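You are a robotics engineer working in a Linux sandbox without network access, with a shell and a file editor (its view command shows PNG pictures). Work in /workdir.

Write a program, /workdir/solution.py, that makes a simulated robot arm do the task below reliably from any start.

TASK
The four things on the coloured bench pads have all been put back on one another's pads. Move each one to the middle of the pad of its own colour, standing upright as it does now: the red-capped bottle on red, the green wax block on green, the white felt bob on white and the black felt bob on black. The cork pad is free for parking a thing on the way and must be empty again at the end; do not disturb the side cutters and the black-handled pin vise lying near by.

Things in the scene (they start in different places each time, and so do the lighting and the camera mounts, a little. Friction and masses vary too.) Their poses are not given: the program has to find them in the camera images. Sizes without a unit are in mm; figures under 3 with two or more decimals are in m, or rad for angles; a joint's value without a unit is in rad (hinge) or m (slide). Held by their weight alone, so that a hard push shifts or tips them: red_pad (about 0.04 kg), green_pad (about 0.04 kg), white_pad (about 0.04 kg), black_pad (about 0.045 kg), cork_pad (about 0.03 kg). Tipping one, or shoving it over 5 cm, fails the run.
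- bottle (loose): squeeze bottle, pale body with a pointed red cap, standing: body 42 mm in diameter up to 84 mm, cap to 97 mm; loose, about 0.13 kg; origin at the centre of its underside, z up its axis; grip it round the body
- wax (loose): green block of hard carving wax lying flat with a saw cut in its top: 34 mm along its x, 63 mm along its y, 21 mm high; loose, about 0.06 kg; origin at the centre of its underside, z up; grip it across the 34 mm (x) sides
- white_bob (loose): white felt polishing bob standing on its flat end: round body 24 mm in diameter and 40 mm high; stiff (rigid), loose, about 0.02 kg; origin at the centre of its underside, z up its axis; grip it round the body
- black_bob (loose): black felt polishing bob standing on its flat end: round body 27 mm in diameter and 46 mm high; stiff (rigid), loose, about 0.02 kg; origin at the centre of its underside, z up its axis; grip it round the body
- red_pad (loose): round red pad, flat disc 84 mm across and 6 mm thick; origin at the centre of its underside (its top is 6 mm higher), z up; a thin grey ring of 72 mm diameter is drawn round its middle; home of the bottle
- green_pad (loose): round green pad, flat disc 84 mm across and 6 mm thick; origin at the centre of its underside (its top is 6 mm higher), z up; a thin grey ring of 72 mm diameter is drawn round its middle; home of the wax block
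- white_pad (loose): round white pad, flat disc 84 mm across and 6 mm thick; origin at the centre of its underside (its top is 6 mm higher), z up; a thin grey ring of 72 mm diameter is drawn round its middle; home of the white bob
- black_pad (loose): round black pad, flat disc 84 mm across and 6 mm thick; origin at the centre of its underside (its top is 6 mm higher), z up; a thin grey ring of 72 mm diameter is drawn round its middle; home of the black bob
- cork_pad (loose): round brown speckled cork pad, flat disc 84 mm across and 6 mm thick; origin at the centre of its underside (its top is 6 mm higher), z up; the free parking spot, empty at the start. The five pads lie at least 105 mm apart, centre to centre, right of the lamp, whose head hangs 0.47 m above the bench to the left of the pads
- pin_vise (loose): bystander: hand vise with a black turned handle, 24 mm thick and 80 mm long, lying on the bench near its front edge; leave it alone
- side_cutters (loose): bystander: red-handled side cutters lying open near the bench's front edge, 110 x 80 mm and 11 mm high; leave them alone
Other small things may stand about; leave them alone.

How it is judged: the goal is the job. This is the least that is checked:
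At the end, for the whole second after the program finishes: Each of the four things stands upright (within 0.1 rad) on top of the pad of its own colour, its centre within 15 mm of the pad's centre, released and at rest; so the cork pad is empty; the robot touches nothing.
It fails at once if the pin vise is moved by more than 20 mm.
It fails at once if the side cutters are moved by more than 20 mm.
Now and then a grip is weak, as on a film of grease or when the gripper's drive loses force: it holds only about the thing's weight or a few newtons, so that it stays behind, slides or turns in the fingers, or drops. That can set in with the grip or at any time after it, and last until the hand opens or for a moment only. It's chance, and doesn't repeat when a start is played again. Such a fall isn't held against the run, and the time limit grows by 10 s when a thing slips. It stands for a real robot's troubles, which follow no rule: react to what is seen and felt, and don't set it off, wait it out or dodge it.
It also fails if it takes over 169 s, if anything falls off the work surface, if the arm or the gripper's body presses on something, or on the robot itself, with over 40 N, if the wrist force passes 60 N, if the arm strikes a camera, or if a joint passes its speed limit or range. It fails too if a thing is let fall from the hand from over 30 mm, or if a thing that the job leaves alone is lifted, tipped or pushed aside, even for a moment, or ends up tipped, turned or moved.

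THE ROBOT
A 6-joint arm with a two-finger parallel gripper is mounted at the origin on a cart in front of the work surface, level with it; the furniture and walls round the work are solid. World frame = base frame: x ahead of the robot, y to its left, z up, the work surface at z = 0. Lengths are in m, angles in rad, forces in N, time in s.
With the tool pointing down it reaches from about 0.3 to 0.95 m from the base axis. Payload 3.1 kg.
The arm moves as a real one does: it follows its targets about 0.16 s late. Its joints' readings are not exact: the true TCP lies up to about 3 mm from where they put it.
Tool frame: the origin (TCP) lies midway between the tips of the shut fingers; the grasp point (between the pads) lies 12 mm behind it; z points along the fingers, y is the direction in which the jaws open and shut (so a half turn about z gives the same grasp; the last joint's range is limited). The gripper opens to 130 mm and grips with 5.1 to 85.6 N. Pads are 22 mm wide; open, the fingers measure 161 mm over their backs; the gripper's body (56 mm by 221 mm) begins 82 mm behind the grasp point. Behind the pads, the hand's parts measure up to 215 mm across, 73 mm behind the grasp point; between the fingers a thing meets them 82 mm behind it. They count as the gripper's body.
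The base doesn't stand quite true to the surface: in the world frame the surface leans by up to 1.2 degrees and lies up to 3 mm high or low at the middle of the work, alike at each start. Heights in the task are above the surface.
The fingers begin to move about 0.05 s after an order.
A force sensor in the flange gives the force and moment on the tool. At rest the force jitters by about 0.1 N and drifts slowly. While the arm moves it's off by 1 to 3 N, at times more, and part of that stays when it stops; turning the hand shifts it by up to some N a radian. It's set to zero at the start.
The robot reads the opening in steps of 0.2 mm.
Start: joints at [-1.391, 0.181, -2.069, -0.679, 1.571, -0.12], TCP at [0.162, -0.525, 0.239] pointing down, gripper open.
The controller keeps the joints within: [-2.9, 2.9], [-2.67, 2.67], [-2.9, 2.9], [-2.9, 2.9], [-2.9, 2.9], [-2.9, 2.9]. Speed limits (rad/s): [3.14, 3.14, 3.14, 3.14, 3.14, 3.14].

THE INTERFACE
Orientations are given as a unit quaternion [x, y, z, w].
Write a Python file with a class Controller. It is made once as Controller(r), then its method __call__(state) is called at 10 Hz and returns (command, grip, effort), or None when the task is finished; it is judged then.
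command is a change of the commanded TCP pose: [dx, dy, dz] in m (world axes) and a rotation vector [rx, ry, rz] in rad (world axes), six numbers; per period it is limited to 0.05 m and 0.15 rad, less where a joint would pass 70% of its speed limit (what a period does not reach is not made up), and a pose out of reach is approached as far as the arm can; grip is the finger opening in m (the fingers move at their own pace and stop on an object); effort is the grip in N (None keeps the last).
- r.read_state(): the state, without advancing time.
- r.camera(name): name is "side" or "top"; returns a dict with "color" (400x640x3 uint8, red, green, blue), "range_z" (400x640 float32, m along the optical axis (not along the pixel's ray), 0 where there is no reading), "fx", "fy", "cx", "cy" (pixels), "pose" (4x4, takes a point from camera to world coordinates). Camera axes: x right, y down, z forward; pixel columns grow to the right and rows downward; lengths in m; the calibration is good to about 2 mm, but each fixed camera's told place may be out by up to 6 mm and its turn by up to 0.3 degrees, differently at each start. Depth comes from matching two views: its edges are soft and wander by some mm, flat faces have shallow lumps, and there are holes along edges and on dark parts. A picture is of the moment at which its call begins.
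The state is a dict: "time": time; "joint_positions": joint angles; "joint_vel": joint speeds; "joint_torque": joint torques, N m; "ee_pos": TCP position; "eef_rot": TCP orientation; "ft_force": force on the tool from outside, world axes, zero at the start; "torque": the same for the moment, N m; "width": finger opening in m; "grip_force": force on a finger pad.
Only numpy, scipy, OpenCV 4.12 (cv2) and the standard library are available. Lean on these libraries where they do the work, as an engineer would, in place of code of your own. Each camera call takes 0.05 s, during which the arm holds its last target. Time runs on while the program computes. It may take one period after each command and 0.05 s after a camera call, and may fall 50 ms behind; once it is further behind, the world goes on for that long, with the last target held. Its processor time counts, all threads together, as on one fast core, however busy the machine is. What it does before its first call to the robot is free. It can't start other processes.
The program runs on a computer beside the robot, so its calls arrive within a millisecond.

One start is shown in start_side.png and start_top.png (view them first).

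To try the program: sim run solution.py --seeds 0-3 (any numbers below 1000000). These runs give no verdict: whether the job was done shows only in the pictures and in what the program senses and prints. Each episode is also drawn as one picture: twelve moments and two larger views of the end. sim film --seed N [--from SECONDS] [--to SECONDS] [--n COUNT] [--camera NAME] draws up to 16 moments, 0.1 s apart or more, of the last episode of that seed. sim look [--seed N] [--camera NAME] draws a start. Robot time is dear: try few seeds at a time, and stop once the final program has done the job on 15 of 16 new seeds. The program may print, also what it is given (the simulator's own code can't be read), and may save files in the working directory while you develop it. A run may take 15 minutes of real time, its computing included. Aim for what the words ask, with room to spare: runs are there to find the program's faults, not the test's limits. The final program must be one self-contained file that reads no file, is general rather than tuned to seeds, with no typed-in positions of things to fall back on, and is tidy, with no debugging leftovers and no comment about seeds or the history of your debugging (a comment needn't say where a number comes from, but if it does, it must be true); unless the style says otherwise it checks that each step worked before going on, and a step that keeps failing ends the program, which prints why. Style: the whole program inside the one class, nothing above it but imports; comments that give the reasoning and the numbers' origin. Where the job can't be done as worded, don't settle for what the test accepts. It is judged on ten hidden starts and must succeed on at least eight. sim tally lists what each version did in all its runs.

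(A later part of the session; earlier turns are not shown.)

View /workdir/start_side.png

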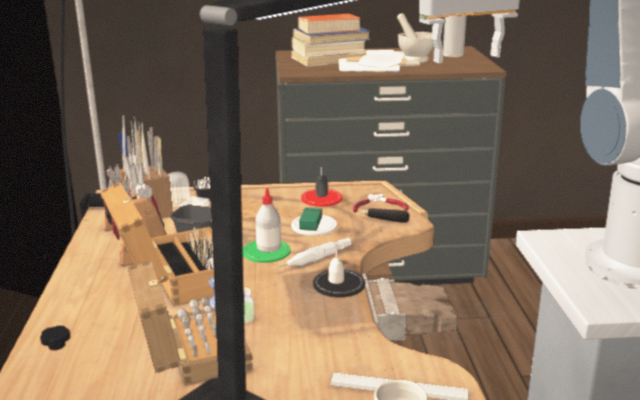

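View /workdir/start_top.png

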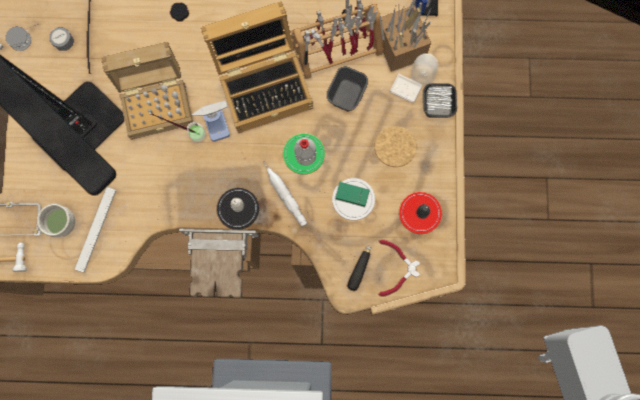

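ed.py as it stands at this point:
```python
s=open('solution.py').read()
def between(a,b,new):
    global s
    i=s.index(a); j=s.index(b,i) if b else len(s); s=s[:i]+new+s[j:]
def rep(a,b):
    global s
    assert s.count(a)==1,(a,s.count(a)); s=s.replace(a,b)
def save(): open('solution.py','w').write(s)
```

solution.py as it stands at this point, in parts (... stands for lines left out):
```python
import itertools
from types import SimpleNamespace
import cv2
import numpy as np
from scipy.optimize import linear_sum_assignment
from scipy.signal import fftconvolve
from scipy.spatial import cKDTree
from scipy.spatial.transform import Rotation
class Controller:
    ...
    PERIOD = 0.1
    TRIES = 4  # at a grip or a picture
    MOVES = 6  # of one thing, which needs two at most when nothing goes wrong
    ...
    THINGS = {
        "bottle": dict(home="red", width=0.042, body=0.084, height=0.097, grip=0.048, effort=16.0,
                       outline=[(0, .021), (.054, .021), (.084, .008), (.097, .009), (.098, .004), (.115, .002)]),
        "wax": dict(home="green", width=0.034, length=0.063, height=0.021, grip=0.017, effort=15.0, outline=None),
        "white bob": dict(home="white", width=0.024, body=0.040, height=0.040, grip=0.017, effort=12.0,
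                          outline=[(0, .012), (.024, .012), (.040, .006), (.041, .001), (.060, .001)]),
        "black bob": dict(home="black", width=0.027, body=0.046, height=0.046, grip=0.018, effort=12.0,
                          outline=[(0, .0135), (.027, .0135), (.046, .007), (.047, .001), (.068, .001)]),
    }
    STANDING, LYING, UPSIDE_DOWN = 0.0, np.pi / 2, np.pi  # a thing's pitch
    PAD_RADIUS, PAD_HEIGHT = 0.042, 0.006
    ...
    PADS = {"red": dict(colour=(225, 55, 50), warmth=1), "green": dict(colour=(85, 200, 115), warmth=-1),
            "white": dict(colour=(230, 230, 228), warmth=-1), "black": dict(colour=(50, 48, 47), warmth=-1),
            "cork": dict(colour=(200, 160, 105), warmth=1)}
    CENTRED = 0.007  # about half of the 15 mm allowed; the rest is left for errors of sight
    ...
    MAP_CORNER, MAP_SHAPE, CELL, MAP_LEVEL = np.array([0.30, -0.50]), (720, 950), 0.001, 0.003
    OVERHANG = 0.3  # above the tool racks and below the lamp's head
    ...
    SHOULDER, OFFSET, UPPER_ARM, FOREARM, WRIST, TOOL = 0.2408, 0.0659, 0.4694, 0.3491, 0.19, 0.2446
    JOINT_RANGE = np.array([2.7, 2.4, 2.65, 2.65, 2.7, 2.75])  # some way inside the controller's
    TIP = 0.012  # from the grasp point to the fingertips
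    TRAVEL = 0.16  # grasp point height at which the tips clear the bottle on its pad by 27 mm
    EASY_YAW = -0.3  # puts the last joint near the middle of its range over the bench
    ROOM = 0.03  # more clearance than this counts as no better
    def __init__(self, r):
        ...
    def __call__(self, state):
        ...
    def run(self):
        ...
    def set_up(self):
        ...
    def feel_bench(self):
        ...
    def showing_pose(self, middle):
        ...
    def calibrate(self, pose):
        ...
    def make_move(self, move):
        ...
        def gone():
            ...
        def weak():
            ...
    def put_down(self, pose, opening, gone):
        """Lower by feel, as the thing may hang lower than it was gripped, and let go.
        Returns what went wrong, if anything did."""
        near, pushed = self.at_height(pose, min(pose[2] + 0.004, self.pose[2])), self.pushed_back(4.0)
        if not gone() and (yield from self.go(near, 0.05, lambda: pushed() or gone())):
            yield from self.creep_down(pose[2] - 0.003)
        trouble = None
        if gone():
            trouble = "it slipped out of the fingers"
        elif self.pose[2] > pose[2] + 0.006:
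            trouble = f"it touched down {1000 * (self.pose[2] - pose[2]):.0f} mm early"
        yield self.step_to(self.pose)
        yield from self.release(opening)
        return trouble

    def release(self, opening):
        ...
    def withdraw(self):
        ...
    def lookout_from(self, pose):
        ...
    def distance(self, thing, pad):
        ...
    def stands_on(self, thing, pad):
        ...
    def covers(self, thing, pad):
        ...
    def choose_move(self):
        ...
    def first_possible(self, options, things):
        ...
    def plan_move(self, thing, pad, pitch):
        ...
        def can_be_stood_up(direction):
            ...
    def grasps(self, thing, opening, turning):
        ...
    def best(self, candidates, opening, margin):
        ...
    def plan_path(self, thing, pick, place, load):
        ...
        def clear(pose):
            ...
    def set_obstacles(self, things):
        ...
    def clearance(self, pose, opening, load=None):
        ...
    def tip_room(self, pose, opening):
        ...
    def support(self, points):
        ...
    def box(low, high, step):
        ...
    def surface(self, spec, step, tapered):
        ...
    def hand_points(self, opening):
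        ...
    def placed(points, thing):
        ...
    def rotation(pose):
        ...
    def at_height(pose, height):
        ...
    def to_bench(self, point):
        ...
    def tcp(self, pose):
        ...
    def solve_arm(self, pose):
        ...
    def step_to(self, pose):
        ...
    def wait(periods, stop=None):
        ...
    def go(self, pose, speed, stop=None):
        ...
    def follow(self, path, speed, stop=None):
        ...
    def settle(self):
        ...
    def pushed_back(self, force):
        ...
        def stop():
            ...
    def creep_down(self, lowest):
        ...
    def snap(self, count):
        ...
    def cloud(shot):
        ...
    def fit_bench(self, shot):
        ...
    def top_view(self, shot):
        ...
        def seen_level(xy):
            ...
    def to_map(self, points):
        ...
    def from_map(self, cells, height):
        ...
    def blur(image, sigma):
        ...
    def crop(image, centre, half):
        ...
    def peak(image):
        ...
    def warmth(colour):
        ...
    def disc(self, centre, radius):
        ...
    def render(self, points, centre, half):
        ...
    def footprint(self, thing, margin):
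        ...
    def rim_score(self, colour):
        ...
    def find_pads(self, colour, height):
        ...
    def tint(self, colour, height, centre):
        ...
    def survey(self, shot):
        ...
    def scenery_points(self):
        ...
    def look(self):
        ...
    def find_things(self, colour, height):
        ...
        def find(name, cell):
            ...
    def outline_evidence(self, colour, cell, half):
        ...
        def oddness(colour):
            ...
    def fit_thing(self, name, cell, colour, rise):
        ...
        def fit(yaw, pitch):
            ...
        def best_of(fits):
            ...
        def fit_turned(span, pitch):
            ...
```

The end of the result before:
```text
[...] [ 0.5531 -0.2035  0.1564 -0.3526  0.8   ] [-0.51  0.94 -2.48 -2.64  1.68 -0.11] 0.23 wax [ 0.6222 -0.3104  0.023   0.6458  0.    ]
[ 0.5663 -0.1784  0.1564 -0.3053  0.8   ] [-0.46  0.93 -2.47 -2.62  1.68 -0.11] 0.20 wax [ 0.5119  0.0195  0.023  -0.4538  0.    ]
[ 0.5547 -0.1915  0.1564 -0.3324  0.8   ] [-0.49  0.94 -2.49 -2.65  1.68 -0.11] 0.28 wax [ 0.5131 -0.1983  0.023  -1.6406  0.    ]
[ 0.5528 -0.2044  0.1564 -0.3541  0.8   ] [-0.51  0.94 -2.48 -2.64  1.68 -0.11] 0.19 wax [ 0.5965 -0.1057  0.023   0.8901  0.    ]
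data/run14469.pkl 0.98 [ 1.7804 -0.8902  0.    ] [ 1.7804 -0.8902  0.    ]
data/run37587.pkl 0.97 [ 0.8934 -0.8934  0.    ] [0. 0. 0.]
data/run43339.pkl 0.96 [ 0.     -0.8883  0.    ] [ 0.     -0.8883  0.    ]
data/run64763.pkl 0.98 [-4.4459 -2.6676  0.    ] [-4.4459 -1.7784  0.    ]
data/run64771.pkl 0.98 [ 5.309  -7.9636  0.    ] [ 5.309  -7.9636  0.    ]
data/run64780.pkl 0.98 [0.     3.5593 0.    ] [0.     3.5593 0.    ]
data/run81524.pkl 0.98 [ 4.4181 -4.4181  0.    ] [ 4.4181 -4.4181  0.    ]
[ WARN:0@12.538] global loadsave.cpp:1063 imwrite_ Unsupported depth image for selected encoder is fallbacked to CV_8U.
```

```bash
cd /workdir; md5sum solution.py; time sim run solution.py --seeds 100-103
```

```text
8e9cbe4f1d1356db3724b1118630766c  solution.py
seed 100: ran (83.56 s, 5.51 s of it while the program computed)
  peaks (forces smoothed over 0.04 s; joint_speed as a share of its limit): {'wrist_N': 11.63, 'joint_speed': 0.48}
  printed:
     10.2 s: wax to the cork pad
     24.6 s: white bob to the white pad
     38.6 s: black bob to the black pad
     52.2 s: bottle to the red pad
     65.7 s: wax to the green pad
    Done at 82 s; mm from the pads' middles: bottle 2, wax 1, black bob 2, white bob 2
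seed 101: ran (108.82 s, 5.87 s of it while the program computed)
  peaks (forces smoothed over 0.04 s; joint_speed as a share of its limit): {'wrist_N': 13.5, 'joint_speed': 0.45}
  printed:
      9.8 s: wax to the cork pad
     23.1 s: white bob to the white pad
             the grip gave way on lifting
     42.1 s: wax to the green pad
             the grip gave way on lifting
     63.4 s: bottle to the cork pad
     78.2 s: black bob to the black pad
     93.0 s: bottle to the red pad
    Done at 107 s; mm from the pads' middles: bottle 1, wax 1, black bob 1, white bob 0
seed 102: ran (89.4 s, 5.55 s of it while the program computed)
  peaks (forces smoothed over 0.04 s; joint_speed as a share of its limit): {'wrist_N': 13.43, 'joint_speed': 0.47}
  printed:
     10.1 s: wax to the cork pad
     25.9 s: bottle to the red pad
     43.9 s: black bob to the black pad
     60.9 s: white bob to the white pad
     74.5 s: wax to the green pad
    Done at 87 s; mm from the pads' middles: bottle 3, wax 0, black bob 1, white bob 1
seed 103: ran (106.5 s, 6.95 s of it while the program computed)
  peaks (forces smoothed over 0.04 s; joint_speed as a share of its limit): {'wrist_N': 23.82, 'joint_speed': 0.47}
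  printed:
      9.1 s: wax to the cork pad
     24.8 s: bottle to the red pad
             the grip gave way on lifting
             it slipped out of the fingers
             the bottle is upright, 185 mm from the middle of that pad
     34.1 s: bottle to the red pad
             it touched down 12 mm early
     47.9 s: wax to the green pad
     64.1 s: black bob to the cork pad
     77.4 s: white bob to the white pad
     90.6 s: black bob to the black pad
    Done at 104 s; mm from the pads' middles: bottle 4, wax 1, black bob 3, white bob 2
seed 100 drawn, picture: /workdir/pics/film_27_100.png
seed 101 drawn, picture: /workdir/pics/film_27_101.png
seed 102 drawn, picture: /workdir/pics/film_27_102.png
seed 103 drawn, picture: /workdir/pics/film_27_103.png
4 run

real	5m45.851s
user	0m0.039s
sys	0m0.018s
```

```bash
cd /workdir; cat > ends.py <<'E'
import cv2,glob,sys,numpy as np
T=[]
for s in sys.argv[1:]:
    f=sorted(glob.glob('pics/film_*_%s.png'%s))[-1];im=cv2.imread(f)[675:]
    a=np.hstack([im[110:350,160:470],im[110:350,760:1050]]);a=cv2.resize(a,None,fx=1.6,fy=1.6,interpolation=cv2.INTER_CUBIC);cv2.putText(a,s,(5,25),0,.9,(0,255,255),2);T.append(np.clip(a*1.35,0,255).astype(np.uint8))
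cv2.imwrite('m.png',np.vstack([np.hstack(T[i:i+2]) for i in range(0,len(T),2)]))
E
python3 ends.py 100 101 102 103; sim film --seed 103 --from 28 --to 46 --n 16
```

View /workdir/m.png

```text
picture: /workdir/pics/part_2_103.png
```

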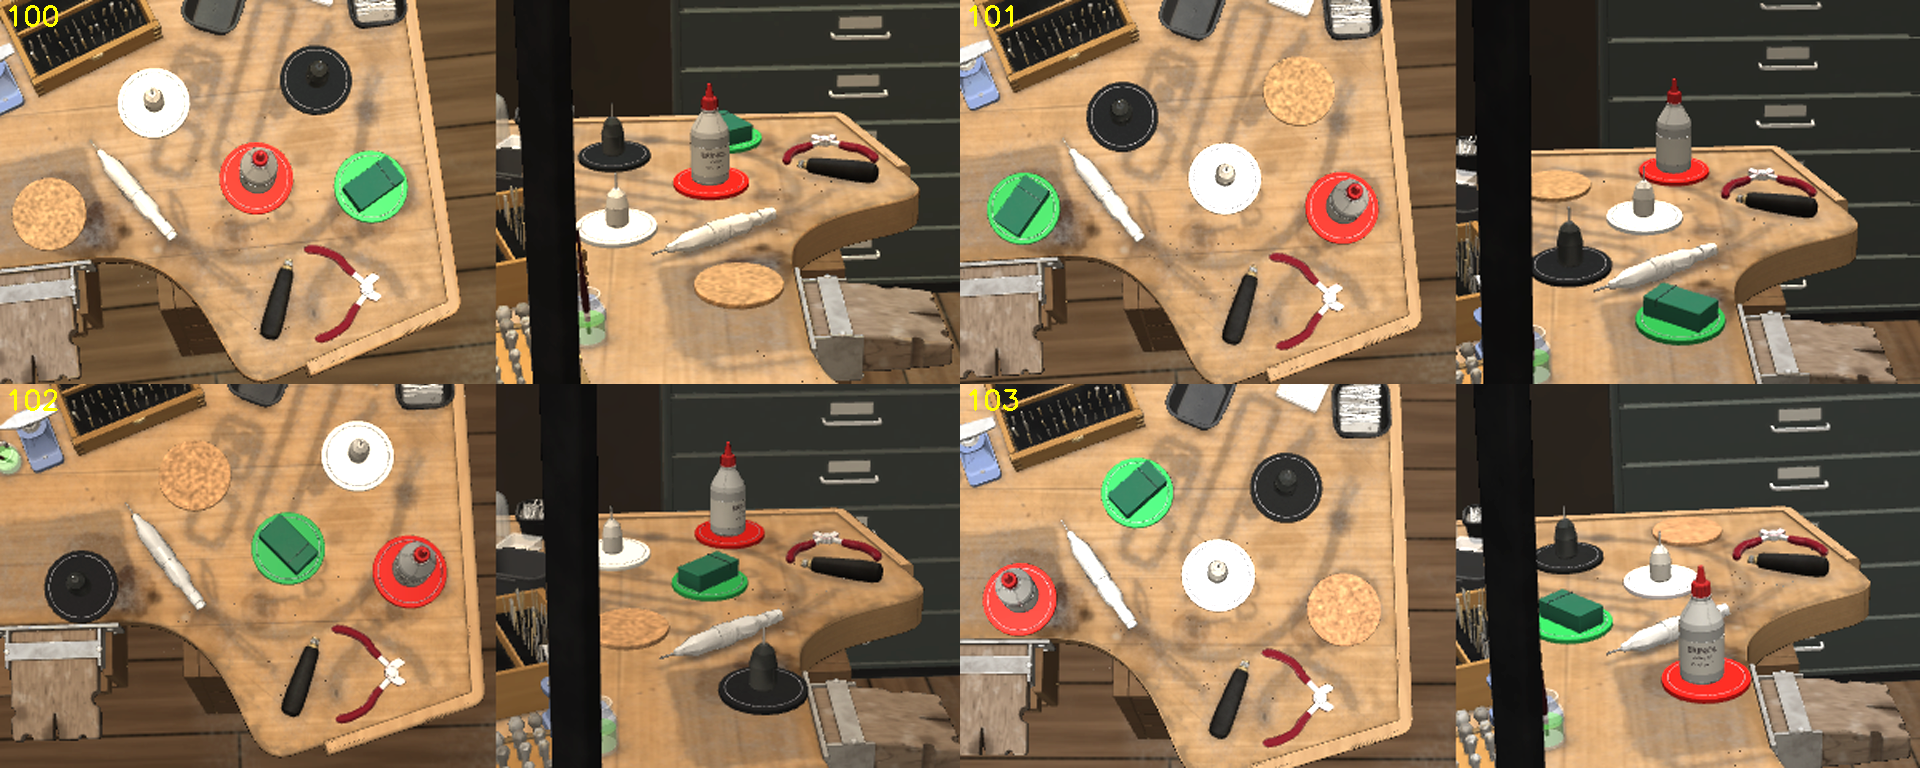

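```bash
cd /workdir; cat > t15.py <<'E'
import pickle,glob,numpy as np
R=[]
for f in sorted(glob.glob('data/run?????.pkl')):
    L=pickle.load(open(f,'rb'))['L'];z=np.array([l[1][2] for l in L]);F=np.array([l[0]['ft_force'][2] for l in L]);g=np.array([l[0]['grip_force'] for l in L]);dz=np.r_[0,np.diff(z)]
    i=1
    while i<len(L):
        if dz[i]<-.0012 and dz[i-1]>-1e-9:
            j=i
            while j<len(L) and dz[j]<0:j+=1
            if j-i>4:R.append((g[i]>5,(F[i:j+1]-F[i]).max()))
            i=j
        i+=1
for k in(True,False):
    a=np.array([r[1] for r in R if r[0]==k]);print('holding' if k else 'empty',len(a),np.sort(a)[-8:].round(1))
E
python3 t15.py
```

```text
holding 31 [1.2 1.2 1.2 1.2 1.2 1.5 1.5 2.1]
empty 84 [3.  3.2 3.2 3.2 3.5 4.  4.  5.3]
```

```bash
cd /workdir; cat > ed13.py <<'E'
from ed import *
rep('''        if not gone() and (yield from self.go(near, 0.05, lambda: pushed() or gone())):
            yield from self.creep_down(pose[2] - 0.003)
''','''        if not gone() and not (yield from self.go(near, 0.05, lambda: pushed() or gone())):
            # At this speed the sensor is up to 3 N out. Letting go on a false touch would drop
            # the thing, so back off and feel again slowly.
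            yield self.step_to(self.at_height(self.pose, self.pose[2] + 0.003))
        if not gone():
            yield from self.creep_down(pose[2] - 0.003)
''')
rep("At this speed the sensor is up to 3 N out.","While the arm moves the sensor can be 3 N out.")
rep('''Letting go on a false touch would drop
            # the thing, so''','''Letting go on a false touch
            # would drop the thing, so''')
save()
E
python3 ed13.py; awk 'length>120{print FILENAME": "FNR}' solution.py; md5sum solution.py; sim run solution.py --seeds 200-207; python3 ends.py 200 201 202 203 204 205 206 207
```

View /workdir/m.png

```text
c51d926bd13ea4f61ffd11b6897bae5b  solution.py
seed 200: ran (88.56 s, 5.41 s of it while the program computed)
  peaks (forces smoothed over 0.04 s; joint_speed as a share of its limit): {'wrist_N': 11.38, 'joint_speed': 0.48}
  printed:
     10.2 s: wax to the cork pad
     24.1 s: white bob to the white pad
     40.4 s: black bob to the black pad
     55.9 s: bottle to the red pad
     69.5 s: wax to the green pad
    Done at 87 s; mm from the pads' middles: bottle 2, wax 0, black bob 2, white bob 1
seed 201: ran (82.79 s, 5.14 s of it while the program computed)
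  peaks (forces smoothed over 0.04 s; joint_speed as a share of its limit): {'wrist_N': 14.7, 'joint_speed': 0.46}
  printed:
     10.1 s: wax to the cork pad
     24.0 s: bottle to the red pad
     39.0 s: black bob to the black pad
     54.3 s: white bob to the white pad
     67.8 s: wax to the green pad
    Done at 81 s; mm from the pads' middles: bottle 1, wax 2, black bob 1, white bob 2
seed 202: ran (100.13 s, 5.28 s of it while the program computed)
  peaks (forces smoothed over 0.04 s; joint_speed as a share of its limit): {'wrist_N': 10.51, 'joint_speed': 0.47}
  printed:
      9.2 s: wax to the cork pad
     25.1 s: bottle to the red pad
     40.1 s: wax to the green pad
     52.6 s: black bob to the cork pad
             the grip gave way on lifting
     70.9 s: white bob to the white pad
     84.9 s: black bob to the black pad
    Done at 98 s; mm from the pads' middles: bottle 2, wax 1, black bob 1, white bob 2
seed 203: ran (102.52 s, 5.87 s of it while the program computed)
  peaks (forces smoothed over 0.04 s; joint_speed as a share of its limit): {'wrist_N': 12.35, 'joint_speed': 0.47}
  printed:
      9.6 s: wax to the cork pad
     24.4 s: white bob to the white pad
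     41.5 s: wax to the green pad
     54.5 s: bottle to the cork pad
             the grip gave way on lifting
     72.2 s: black bob to the black pad
     86.6 s: bottle to the red pad
    Done at 100 s; mm from the pads' middles: bottle 1, wax 1, black bob 2, white bob 2
seed 204: ran (85.13 s, 4.98 s of it while the program computed)
  peaks (forces smoothed over 0.04 s; joint_speed as a share of its limit): {'wrist_N': 14.13, 'joint_speed': 0.46}
  printed:
      9.8 s: wax to the cork pad
     25.0 s: bottle to the red pad
     43.4 s: black bob to the black pad
     56.7 s: white bob to the white pad
     69.9 s: wax to the green pad
    Done at 83 s; mm from the pads' middles: bottle 2, wax 1, black bob 2, white bob 2
seed 205: ran (82.02 s, 4.67 s of it while the program computed)
  peaks (forces smoothed over 0.04 s; joint_speed as a share of its limit): {'wrist_N': 13.05, 'joint_speed': 0.48}
  printed:
      9.8 s: wax to the cork pad
     24.8 s: bottle to the red pad
     38.4 s: black bob to the black pad
     51.8 s: white bob to the white pad
     65.9 s: wax to the green pad
    Done at 80 s; mm from the pads' middles: bottle 1, wax 2, black bob 0, white bob 1
seed 206: ran (94.6 s, 4.65 s of it while the program computed)
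  peaks (forces smoothed over 0.04 s; joint_speed as a share of its limit): {'wrist_N': 10.46, 'joint_speed': 0.47}
  printed:
      9.8 s: wax to the cork pad
     24.5 s: white bob to the white pad
     39.2 s: wax to the green pad
     52.0 s: bottle to the cork pad
     66.2 s: black bob to the black pad
     79.3 s: bottle to the red pad
    Done at 93 s; mm from the pads' middles: bottle 3, wax 2, black bob 1, white bob 2
seed 207: ran (83.32 s, 4.87 s of it while the program computed)
  peaks (forces smoothed over 0.04 s; joint_speed as a share of its limit): {'wrist_N': 10.86, 'joint_speed': 0.47}
  printed:
      9.8 s: wax to the cork pad
     22.7 s: bottle to the red pad
     36.8 s: black bob to the black pad
     51.3 s: white bob to the white pad
     66.1 s: wax to the green pad
    Done at 82 s; mm from the pads' middles: bottle 2, wax 1, black bob 2, white bob 2
seed 200 drawn, picture: /workdir/pics/film_35_200.png
seed 201 drawn, picture: /workdir/pics/film_35_201.png
seed 202 drawn, picture: /workdir/pics/film_35_202.png
seed 203 drawn, picture: /workdir/pics/film_35_203.png
seed 204 drawn, picture: /workdir/pics/film_35_204.png
seed 205 drawn, picture: /workdir/pics/film_35_205.png
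seed 206 drawn, picture: /workdir/pics/film_35_206.png
seed 207 drawn, picture: /workdir/pics/film_35_207.png
8 run
```

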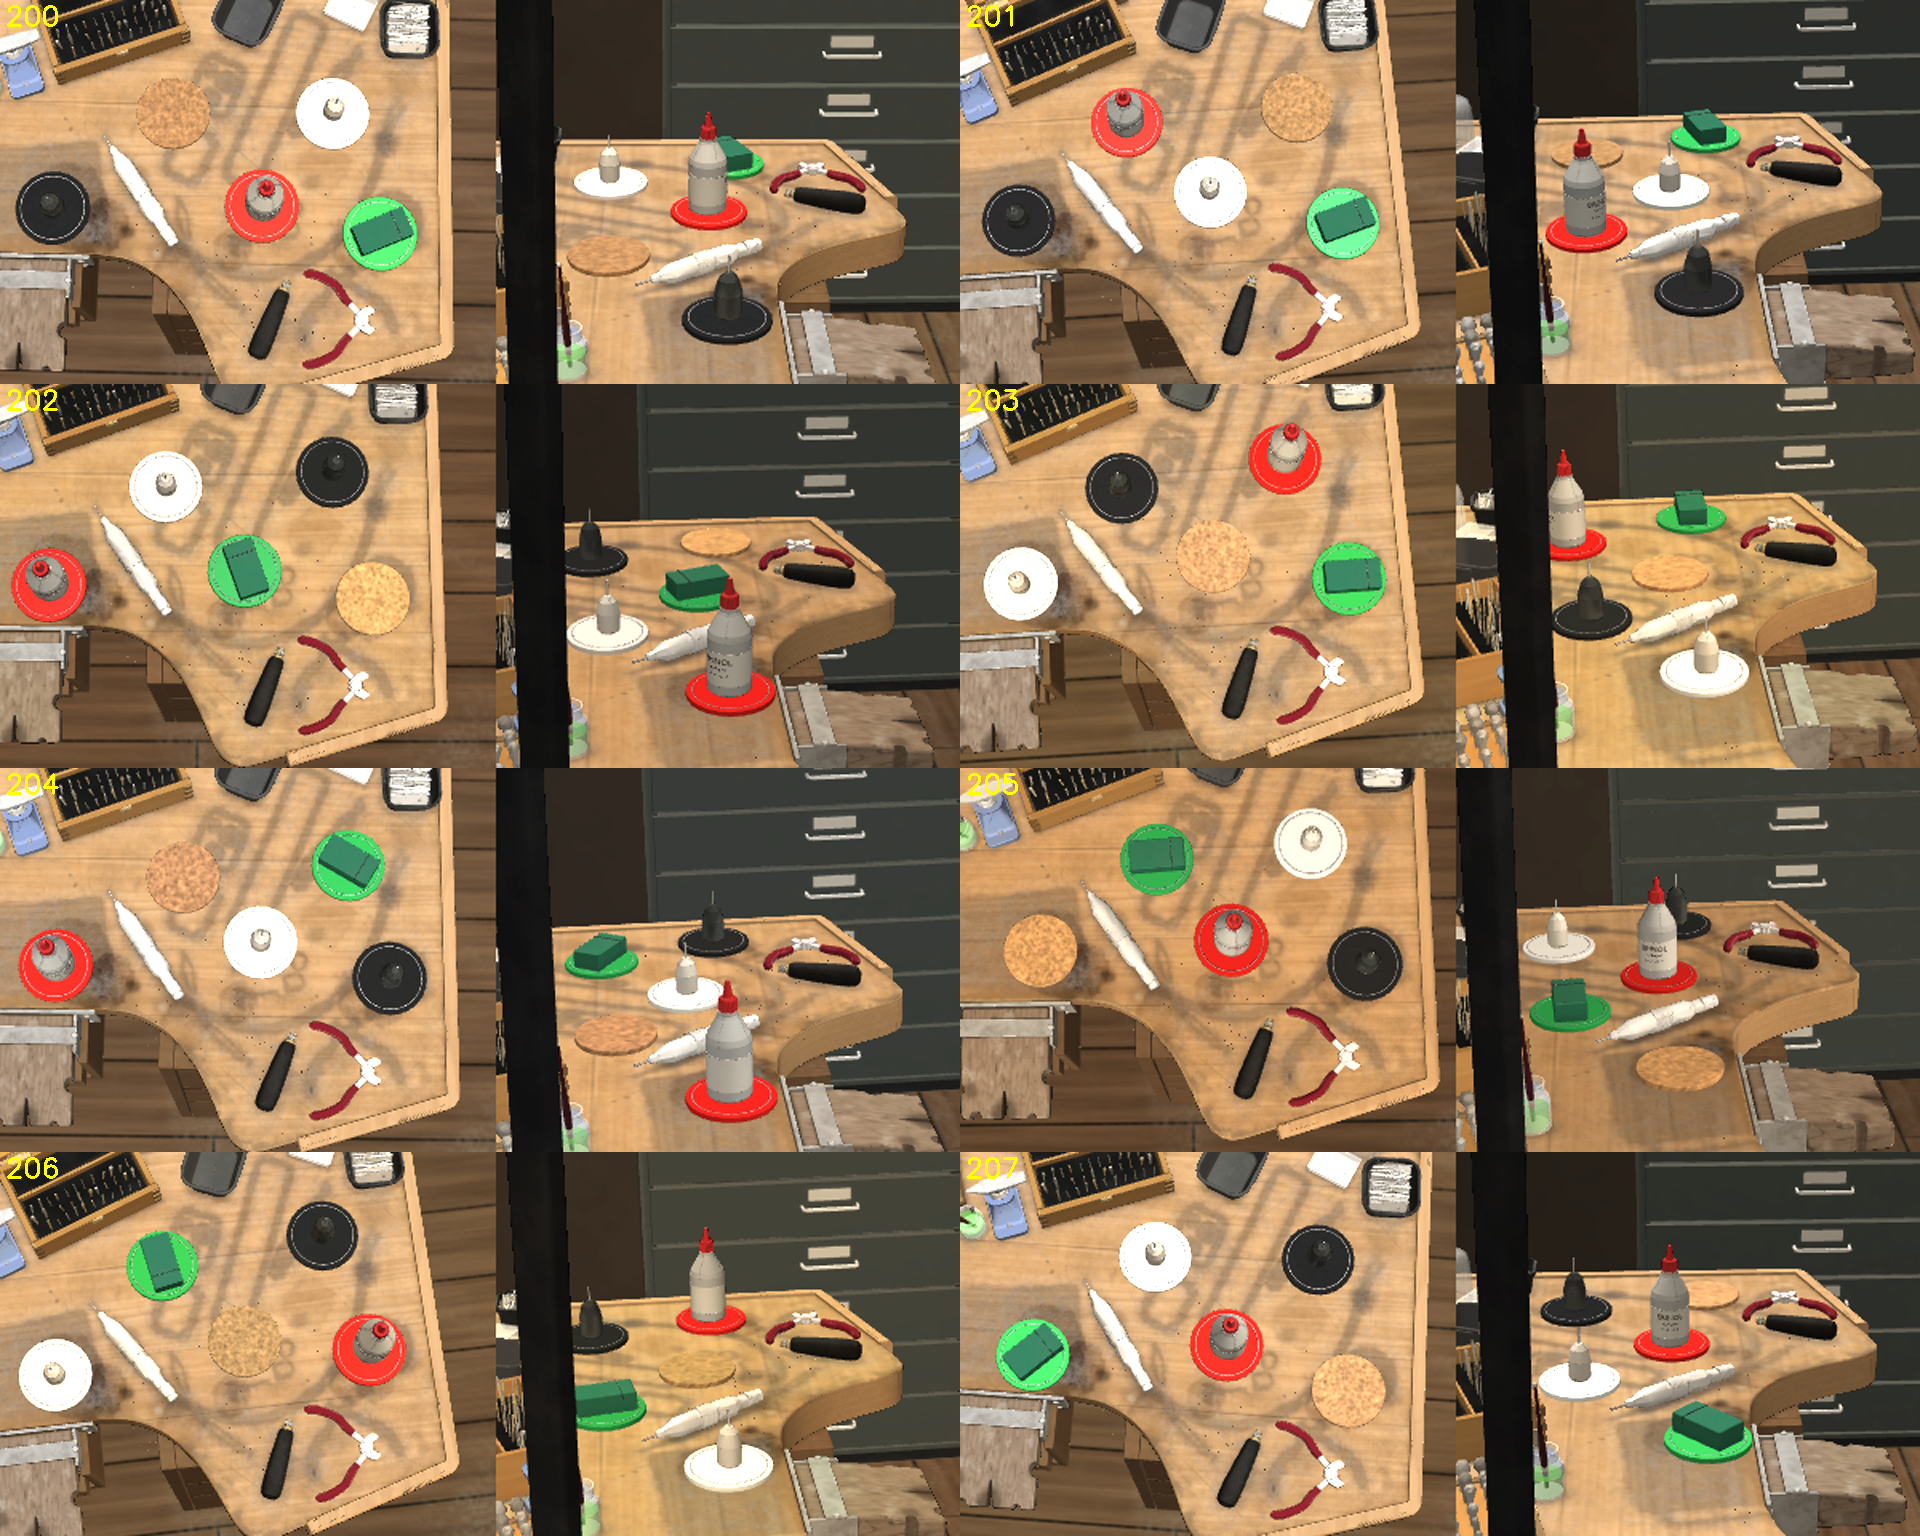

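```bash
cd /workdir; sim run solution.py --seeds 208-215 | grep -v drawn; python3 ends.py 208 209 210 211 212 213 214 215; md5sum solution.py
```

View /workdir/m.png

```text
seed 208: ran (102.92 s, 5.07 s of it while the program computed)
  peaks (forces smoothed over 0.04 s; joint_speed as a share of its limit): {'wrist_N': 12.91, 'joint_speed': 0.47}
  printed:
      9.4 s: wax to the cork pad
     24.6 s: white bob to the white pad
     37.5 s: wax to the green pad
     55.2 s: bottle to the cork pad
     70.1 s: black bob to the black pad
     84.3 s: bottle to the red pad
    Done at 101 s; mm from the pads' middles: bottle 1, wax 1, black bob 2, white bob 0
seed 209: ran (88.42 s, 5.07 s of it while the program computed)
  peaks (forces smoothed over 0.04 s; joint_speed as a share of its limit): {'wrist_N': 11.89, 'joint_speed': 0.46}
  printed:
      9.8 s: wax to the cork pad
     23.1 s: bottle to the red pad
     39.6 s: black bob to the black pad
     54.5 s: white bob to the white pad
             the grip gave way on lifting
     73.7 s: wax to the green pad
    Done at 86 s; mm from the pads' middles: bottle 2, wax 0, black bob 1, white bob 2
seed 210: ran (82.75 s, 4.8 s of it while the program computed)
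  peaks (forces smoothed over 0.04 s; joint_speed as a share of its limit): {'wrist_N': 9.89, 'joint_speed': 0.47}
  printed:
     10.0 s: wax to the cork pad
     23.8 s: white bob to the white pad
     38.5 s: black bob to the black pad
     54.4 s: bottle to the red pad
     68.0 s: wax to the green pad
    Done at 81 s; mm from the pads' middles: bottle 2, wax 0, black bob 2, white bob 1
seed 211: ran (99.07 s, 5.22 s of it while the program computed)
  peaks (forces smoothed over 0.04 s; joint_speed as a share of its limit): {'wrist_N': 11.69, 'joint_speed': 0.46}
  printed:
      8.8 s: wax to the cork pad
     21.7 s: white bob to the white pad
     35.5 s: wax to the green pad
     49.3 s: bottle to the cork pad
     66.7 s: black bob to the black pad
     83.6 s: bottle to the red pad
    Done at 97 s; mm from the pads' middles: bottle 0, wax 1, black bob 2, white bob 3
seed 212: ran (114.0 s, 7.35 s of it while the program computed)
  peaks (forces smoothed over 0.04 s; joint_speed as a share of its limit): {'wrist_N': 13.83, 'joint_speed': 0.49}
  printed:
     10.0 s: wax to the cork pad
             the grip gave way on lifting
     32.2 s: white bob to the white pad
     45.6 s: wax to the green pad
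     63.0 s: bottle to the cork pad
             the grip gave way on lifting
     81.5 s: black bob to the black pad
     95.2 s: bottle to the red pad
    Done at 112 s; mm from the pads' middles: bottle 1, wax 3, black bob 3, white bob 2
seed 213: ran (103.63 s, 5.68 s of it while the program computed)
  peaks (forces smoothed over 0.04 s; joint_speed as a share of its limit): {'wrist_N': 10.74, 'joint_speed': 0.48}
  printed:
      9.9 s: wax to the cork pad
     24.8 s: bottle to the red pad
     39.1 s: wax to the green pad
     54.0 s: black bob to the cork pad
     71.2 s: white bob to the white pad
     84.4 s: black bob to the black pad
    Done at 102 s; mm from the pads' middles: bottle 2, wax 1, black bob 3, white bob 2
seed 214: ran (85.93 s, 4.88 s of it while the program computed)
  peaks (forces smoothed over 0.04 s; joint_speed as a share of its limit): {'wrist_N': 12.12, 'joint_speed': 0.47}
  printed:
      9.9 s: wax to the cork pad
     24.8 s: white bob to the white pad
     38.6 s: black bob to the black pad
     52.3 s: bottle to the red pad
     66.1 s: wax to the green pad
    Done at 84 s; mm from the pads' middles: bottle 2, wax 3, black bob 4, white bob 1
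seed 215: ran (89.34 s, 6.19 s of it while the program computed)
  peaks (forces smoothed over 0.04 s; joint_speed as a share of its limit): {'wrist_N': 9.93, 'joint_speed': 0.48}
  printed:
     10.0 s: wax to the cork pad
     24.9 s: white bob to the white pad
             the grip gave way on lifting
     44.8 s: black bob to the black pad
     58.4 s: bottle to the red pad
     72.2 s: wax to the green pad
    Done at 87 s; mm from the pads' middles: bottle 2, wax 1, black bob 0, white bob 2
8 run
c51d926bd13ea4f61ffd11b6897bae5b  solution.py
```

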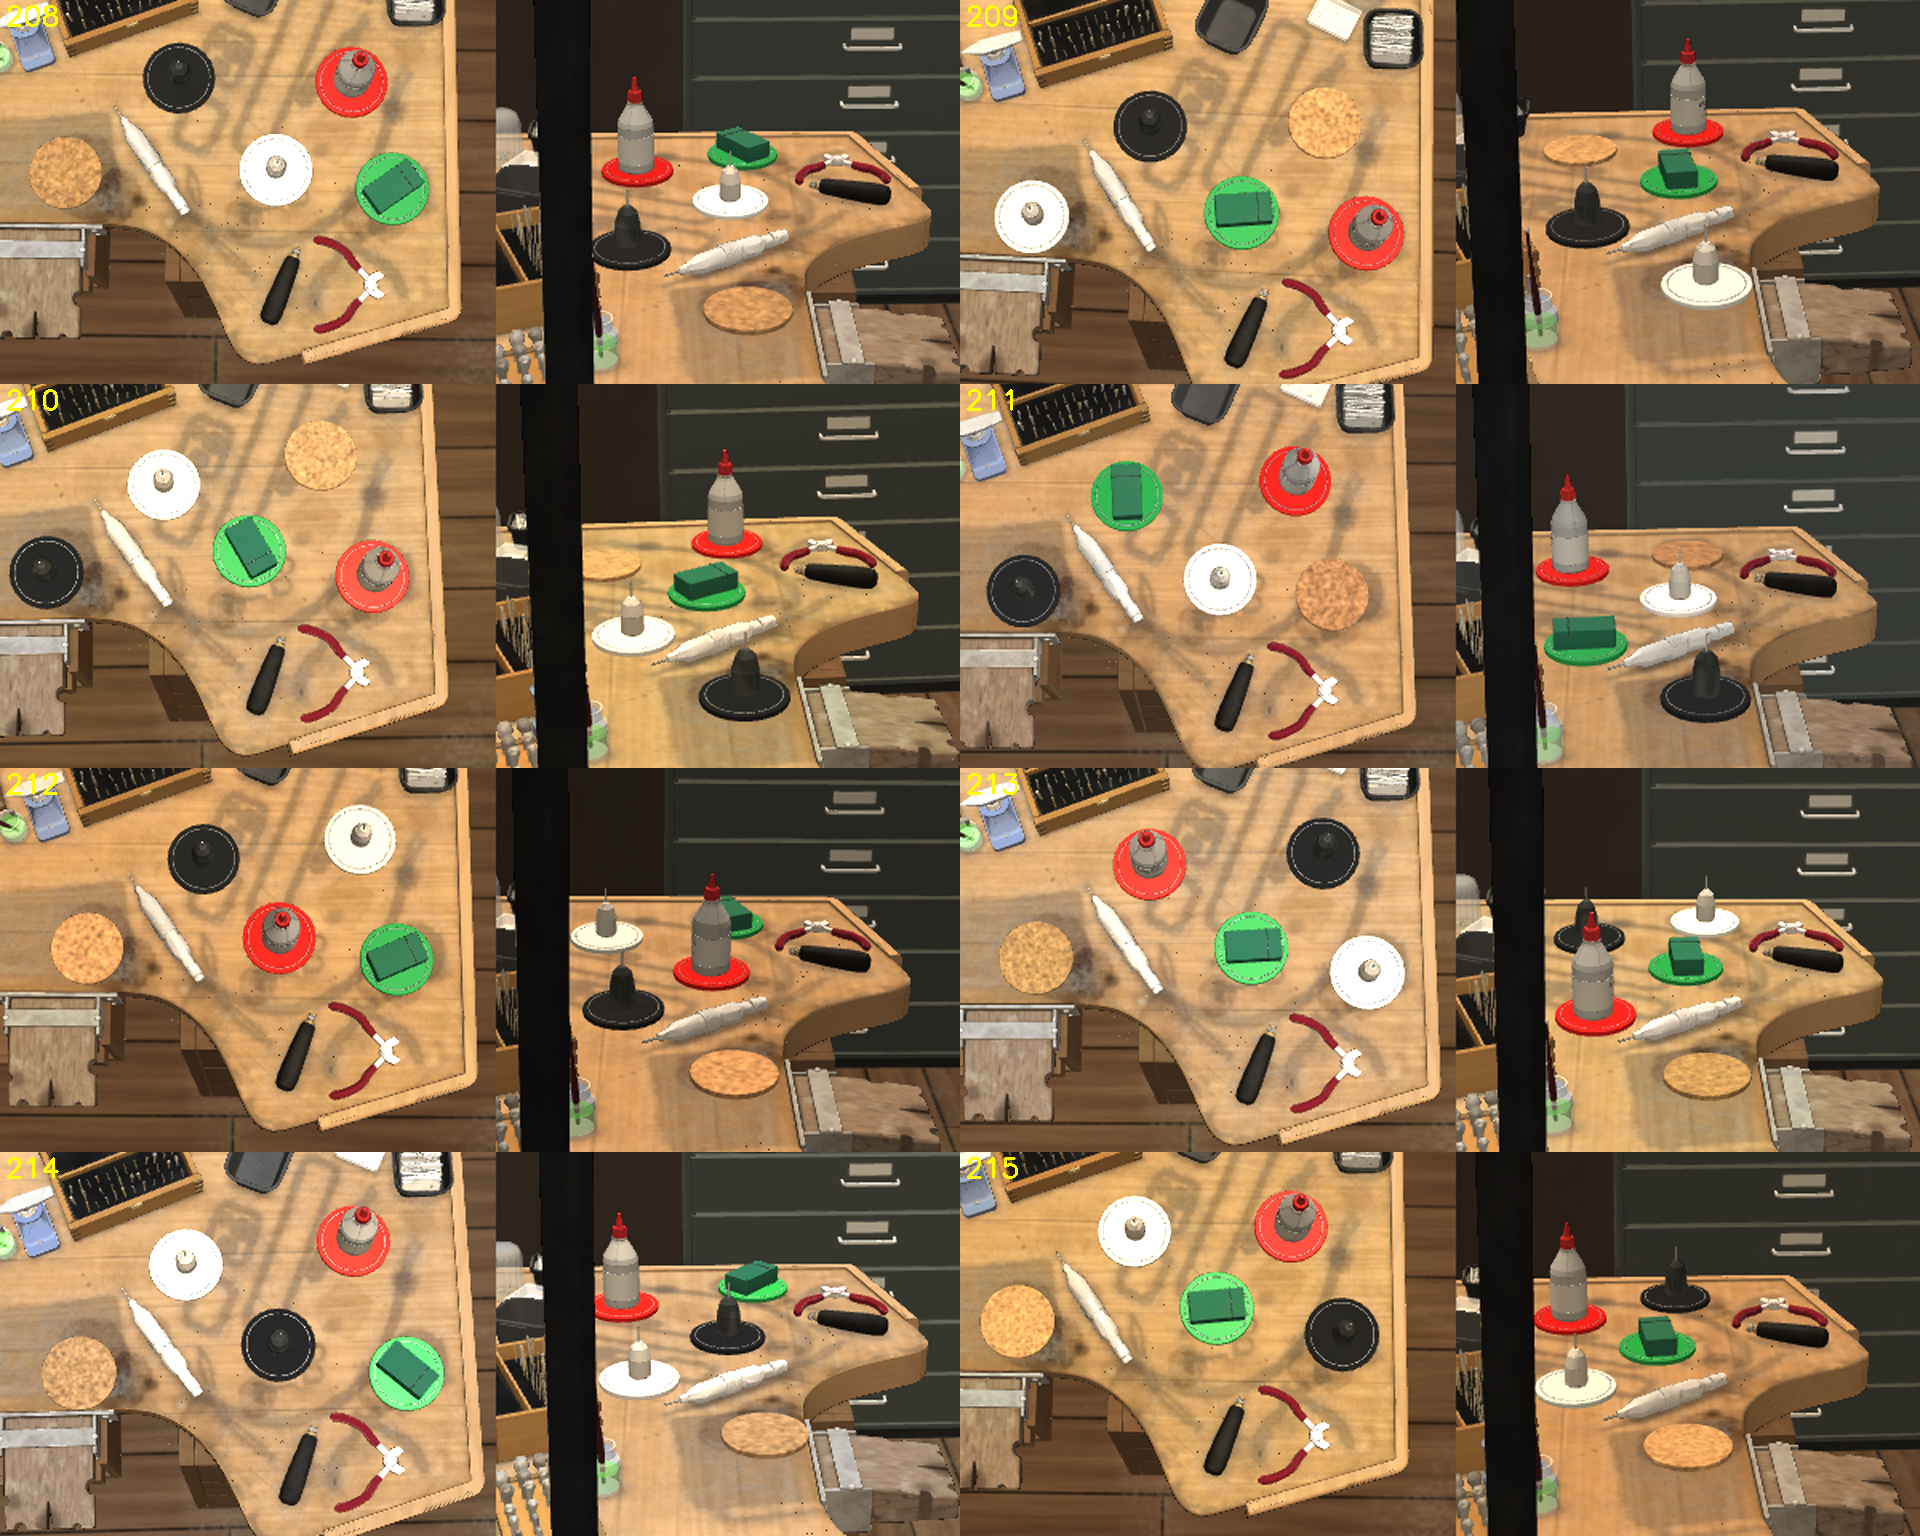

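```bash
cd /workdir; sim tally; grep -nEi 'dbg|seed|pickle|open\(' solution.py; grep -nE '^[^ ]' solution.py; wc -l solution.py; mkdir -p dev && mv *.txt ed*.py t[0-9]*.py v*.py dev*.py cap.py probe.py p1.py kin.py arm.py mc.py gf.py lg.py ends.py salvage.py prof m.png m2.png data dev/ ; rm -rf __pycache__; ls; md5sum solution.py
```

```text
versions 1-2: 12 runs
version 3, probe.py: 1 runs, on seeds 0; peak wrist force 1 N, highest fall 0 mm, largest shift of a thing to be left alone 0 mm
version 4, dev.py: 1 runs, on seeds 0; peak wrist force 13 N, highest fall 1 mm, largest shift of a thing to be left alone 0 mm
version 5, dev.py: 2 runs, on seeds 1-2; peak wrist force 12 N, highest fall 0 mm, largest shift of a thing to be left alone 0 mm
version 6, devlay.py: 1 runs, on seeds 3; peak wrist force 11 N, highest fall 0 mm, largest shift of a thing to be left alone 1 mm
version 7, devlay.py: 1 runs, on seeds 5; peak wrist force 7 N, highest fall 0 mm, largest shift of a thing to be left alone 0 mm
version 8, devdrop.py: 1 runs, on seeds 4; peak wrist force 14 N, highest fall 58 mm, largest shift of a thing to be left alone 0 mm
version 9, devlay.py: 1 runs, on seeds 5; peak wrist force 7 N, highest fall 0 mm, largest shift of a thing to be left alone 0 mm
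version 10, devdrop.py: 1 runs, on seeds 6; peak wrist force 16 N, highest fall 44 mm, largest shift of a thing to be left alone 0 mm
version 11, devlay.py: 1 runs, on seeds 5; peak wrist force 7 N, highest fall 0 mm, largest shift of a thing to be left alone 0 mm
version 12, devlay.py: 1 runs, on seeds 5; peak wrist force 10 N, highest fall 3 mm, largest shift of a thing to be left alone 0 mm
version 13, solution.py: 4 runs, on seeds 100-103; peak wrist force 24 N, highest fall 0 mm, largest shift of a thing to be left alone 1 mm
version 14, solution.py as it stands: 16 runs, on seeds 200-215; peak wrist force 15 N, highest fall 0 mm, largest shift of a thing to be left alone 1 mm
1:import itertools
2:from types import SimpleNamespace
4:import cv2
5:import numpy as np
6:from scipy.optimize import linear_sum_assignment
7:from scipy.signal import fftconvolve
8:from scipy.spatial import cKDTree
9:from scipy.spatial.transform import Rotation
12:class Controller:
853 solution.py
dev
pics
solution.py
start_side.png
start_top.png
c51d926bd13ea4f61ffd11b6897bae5b  solution.py
```

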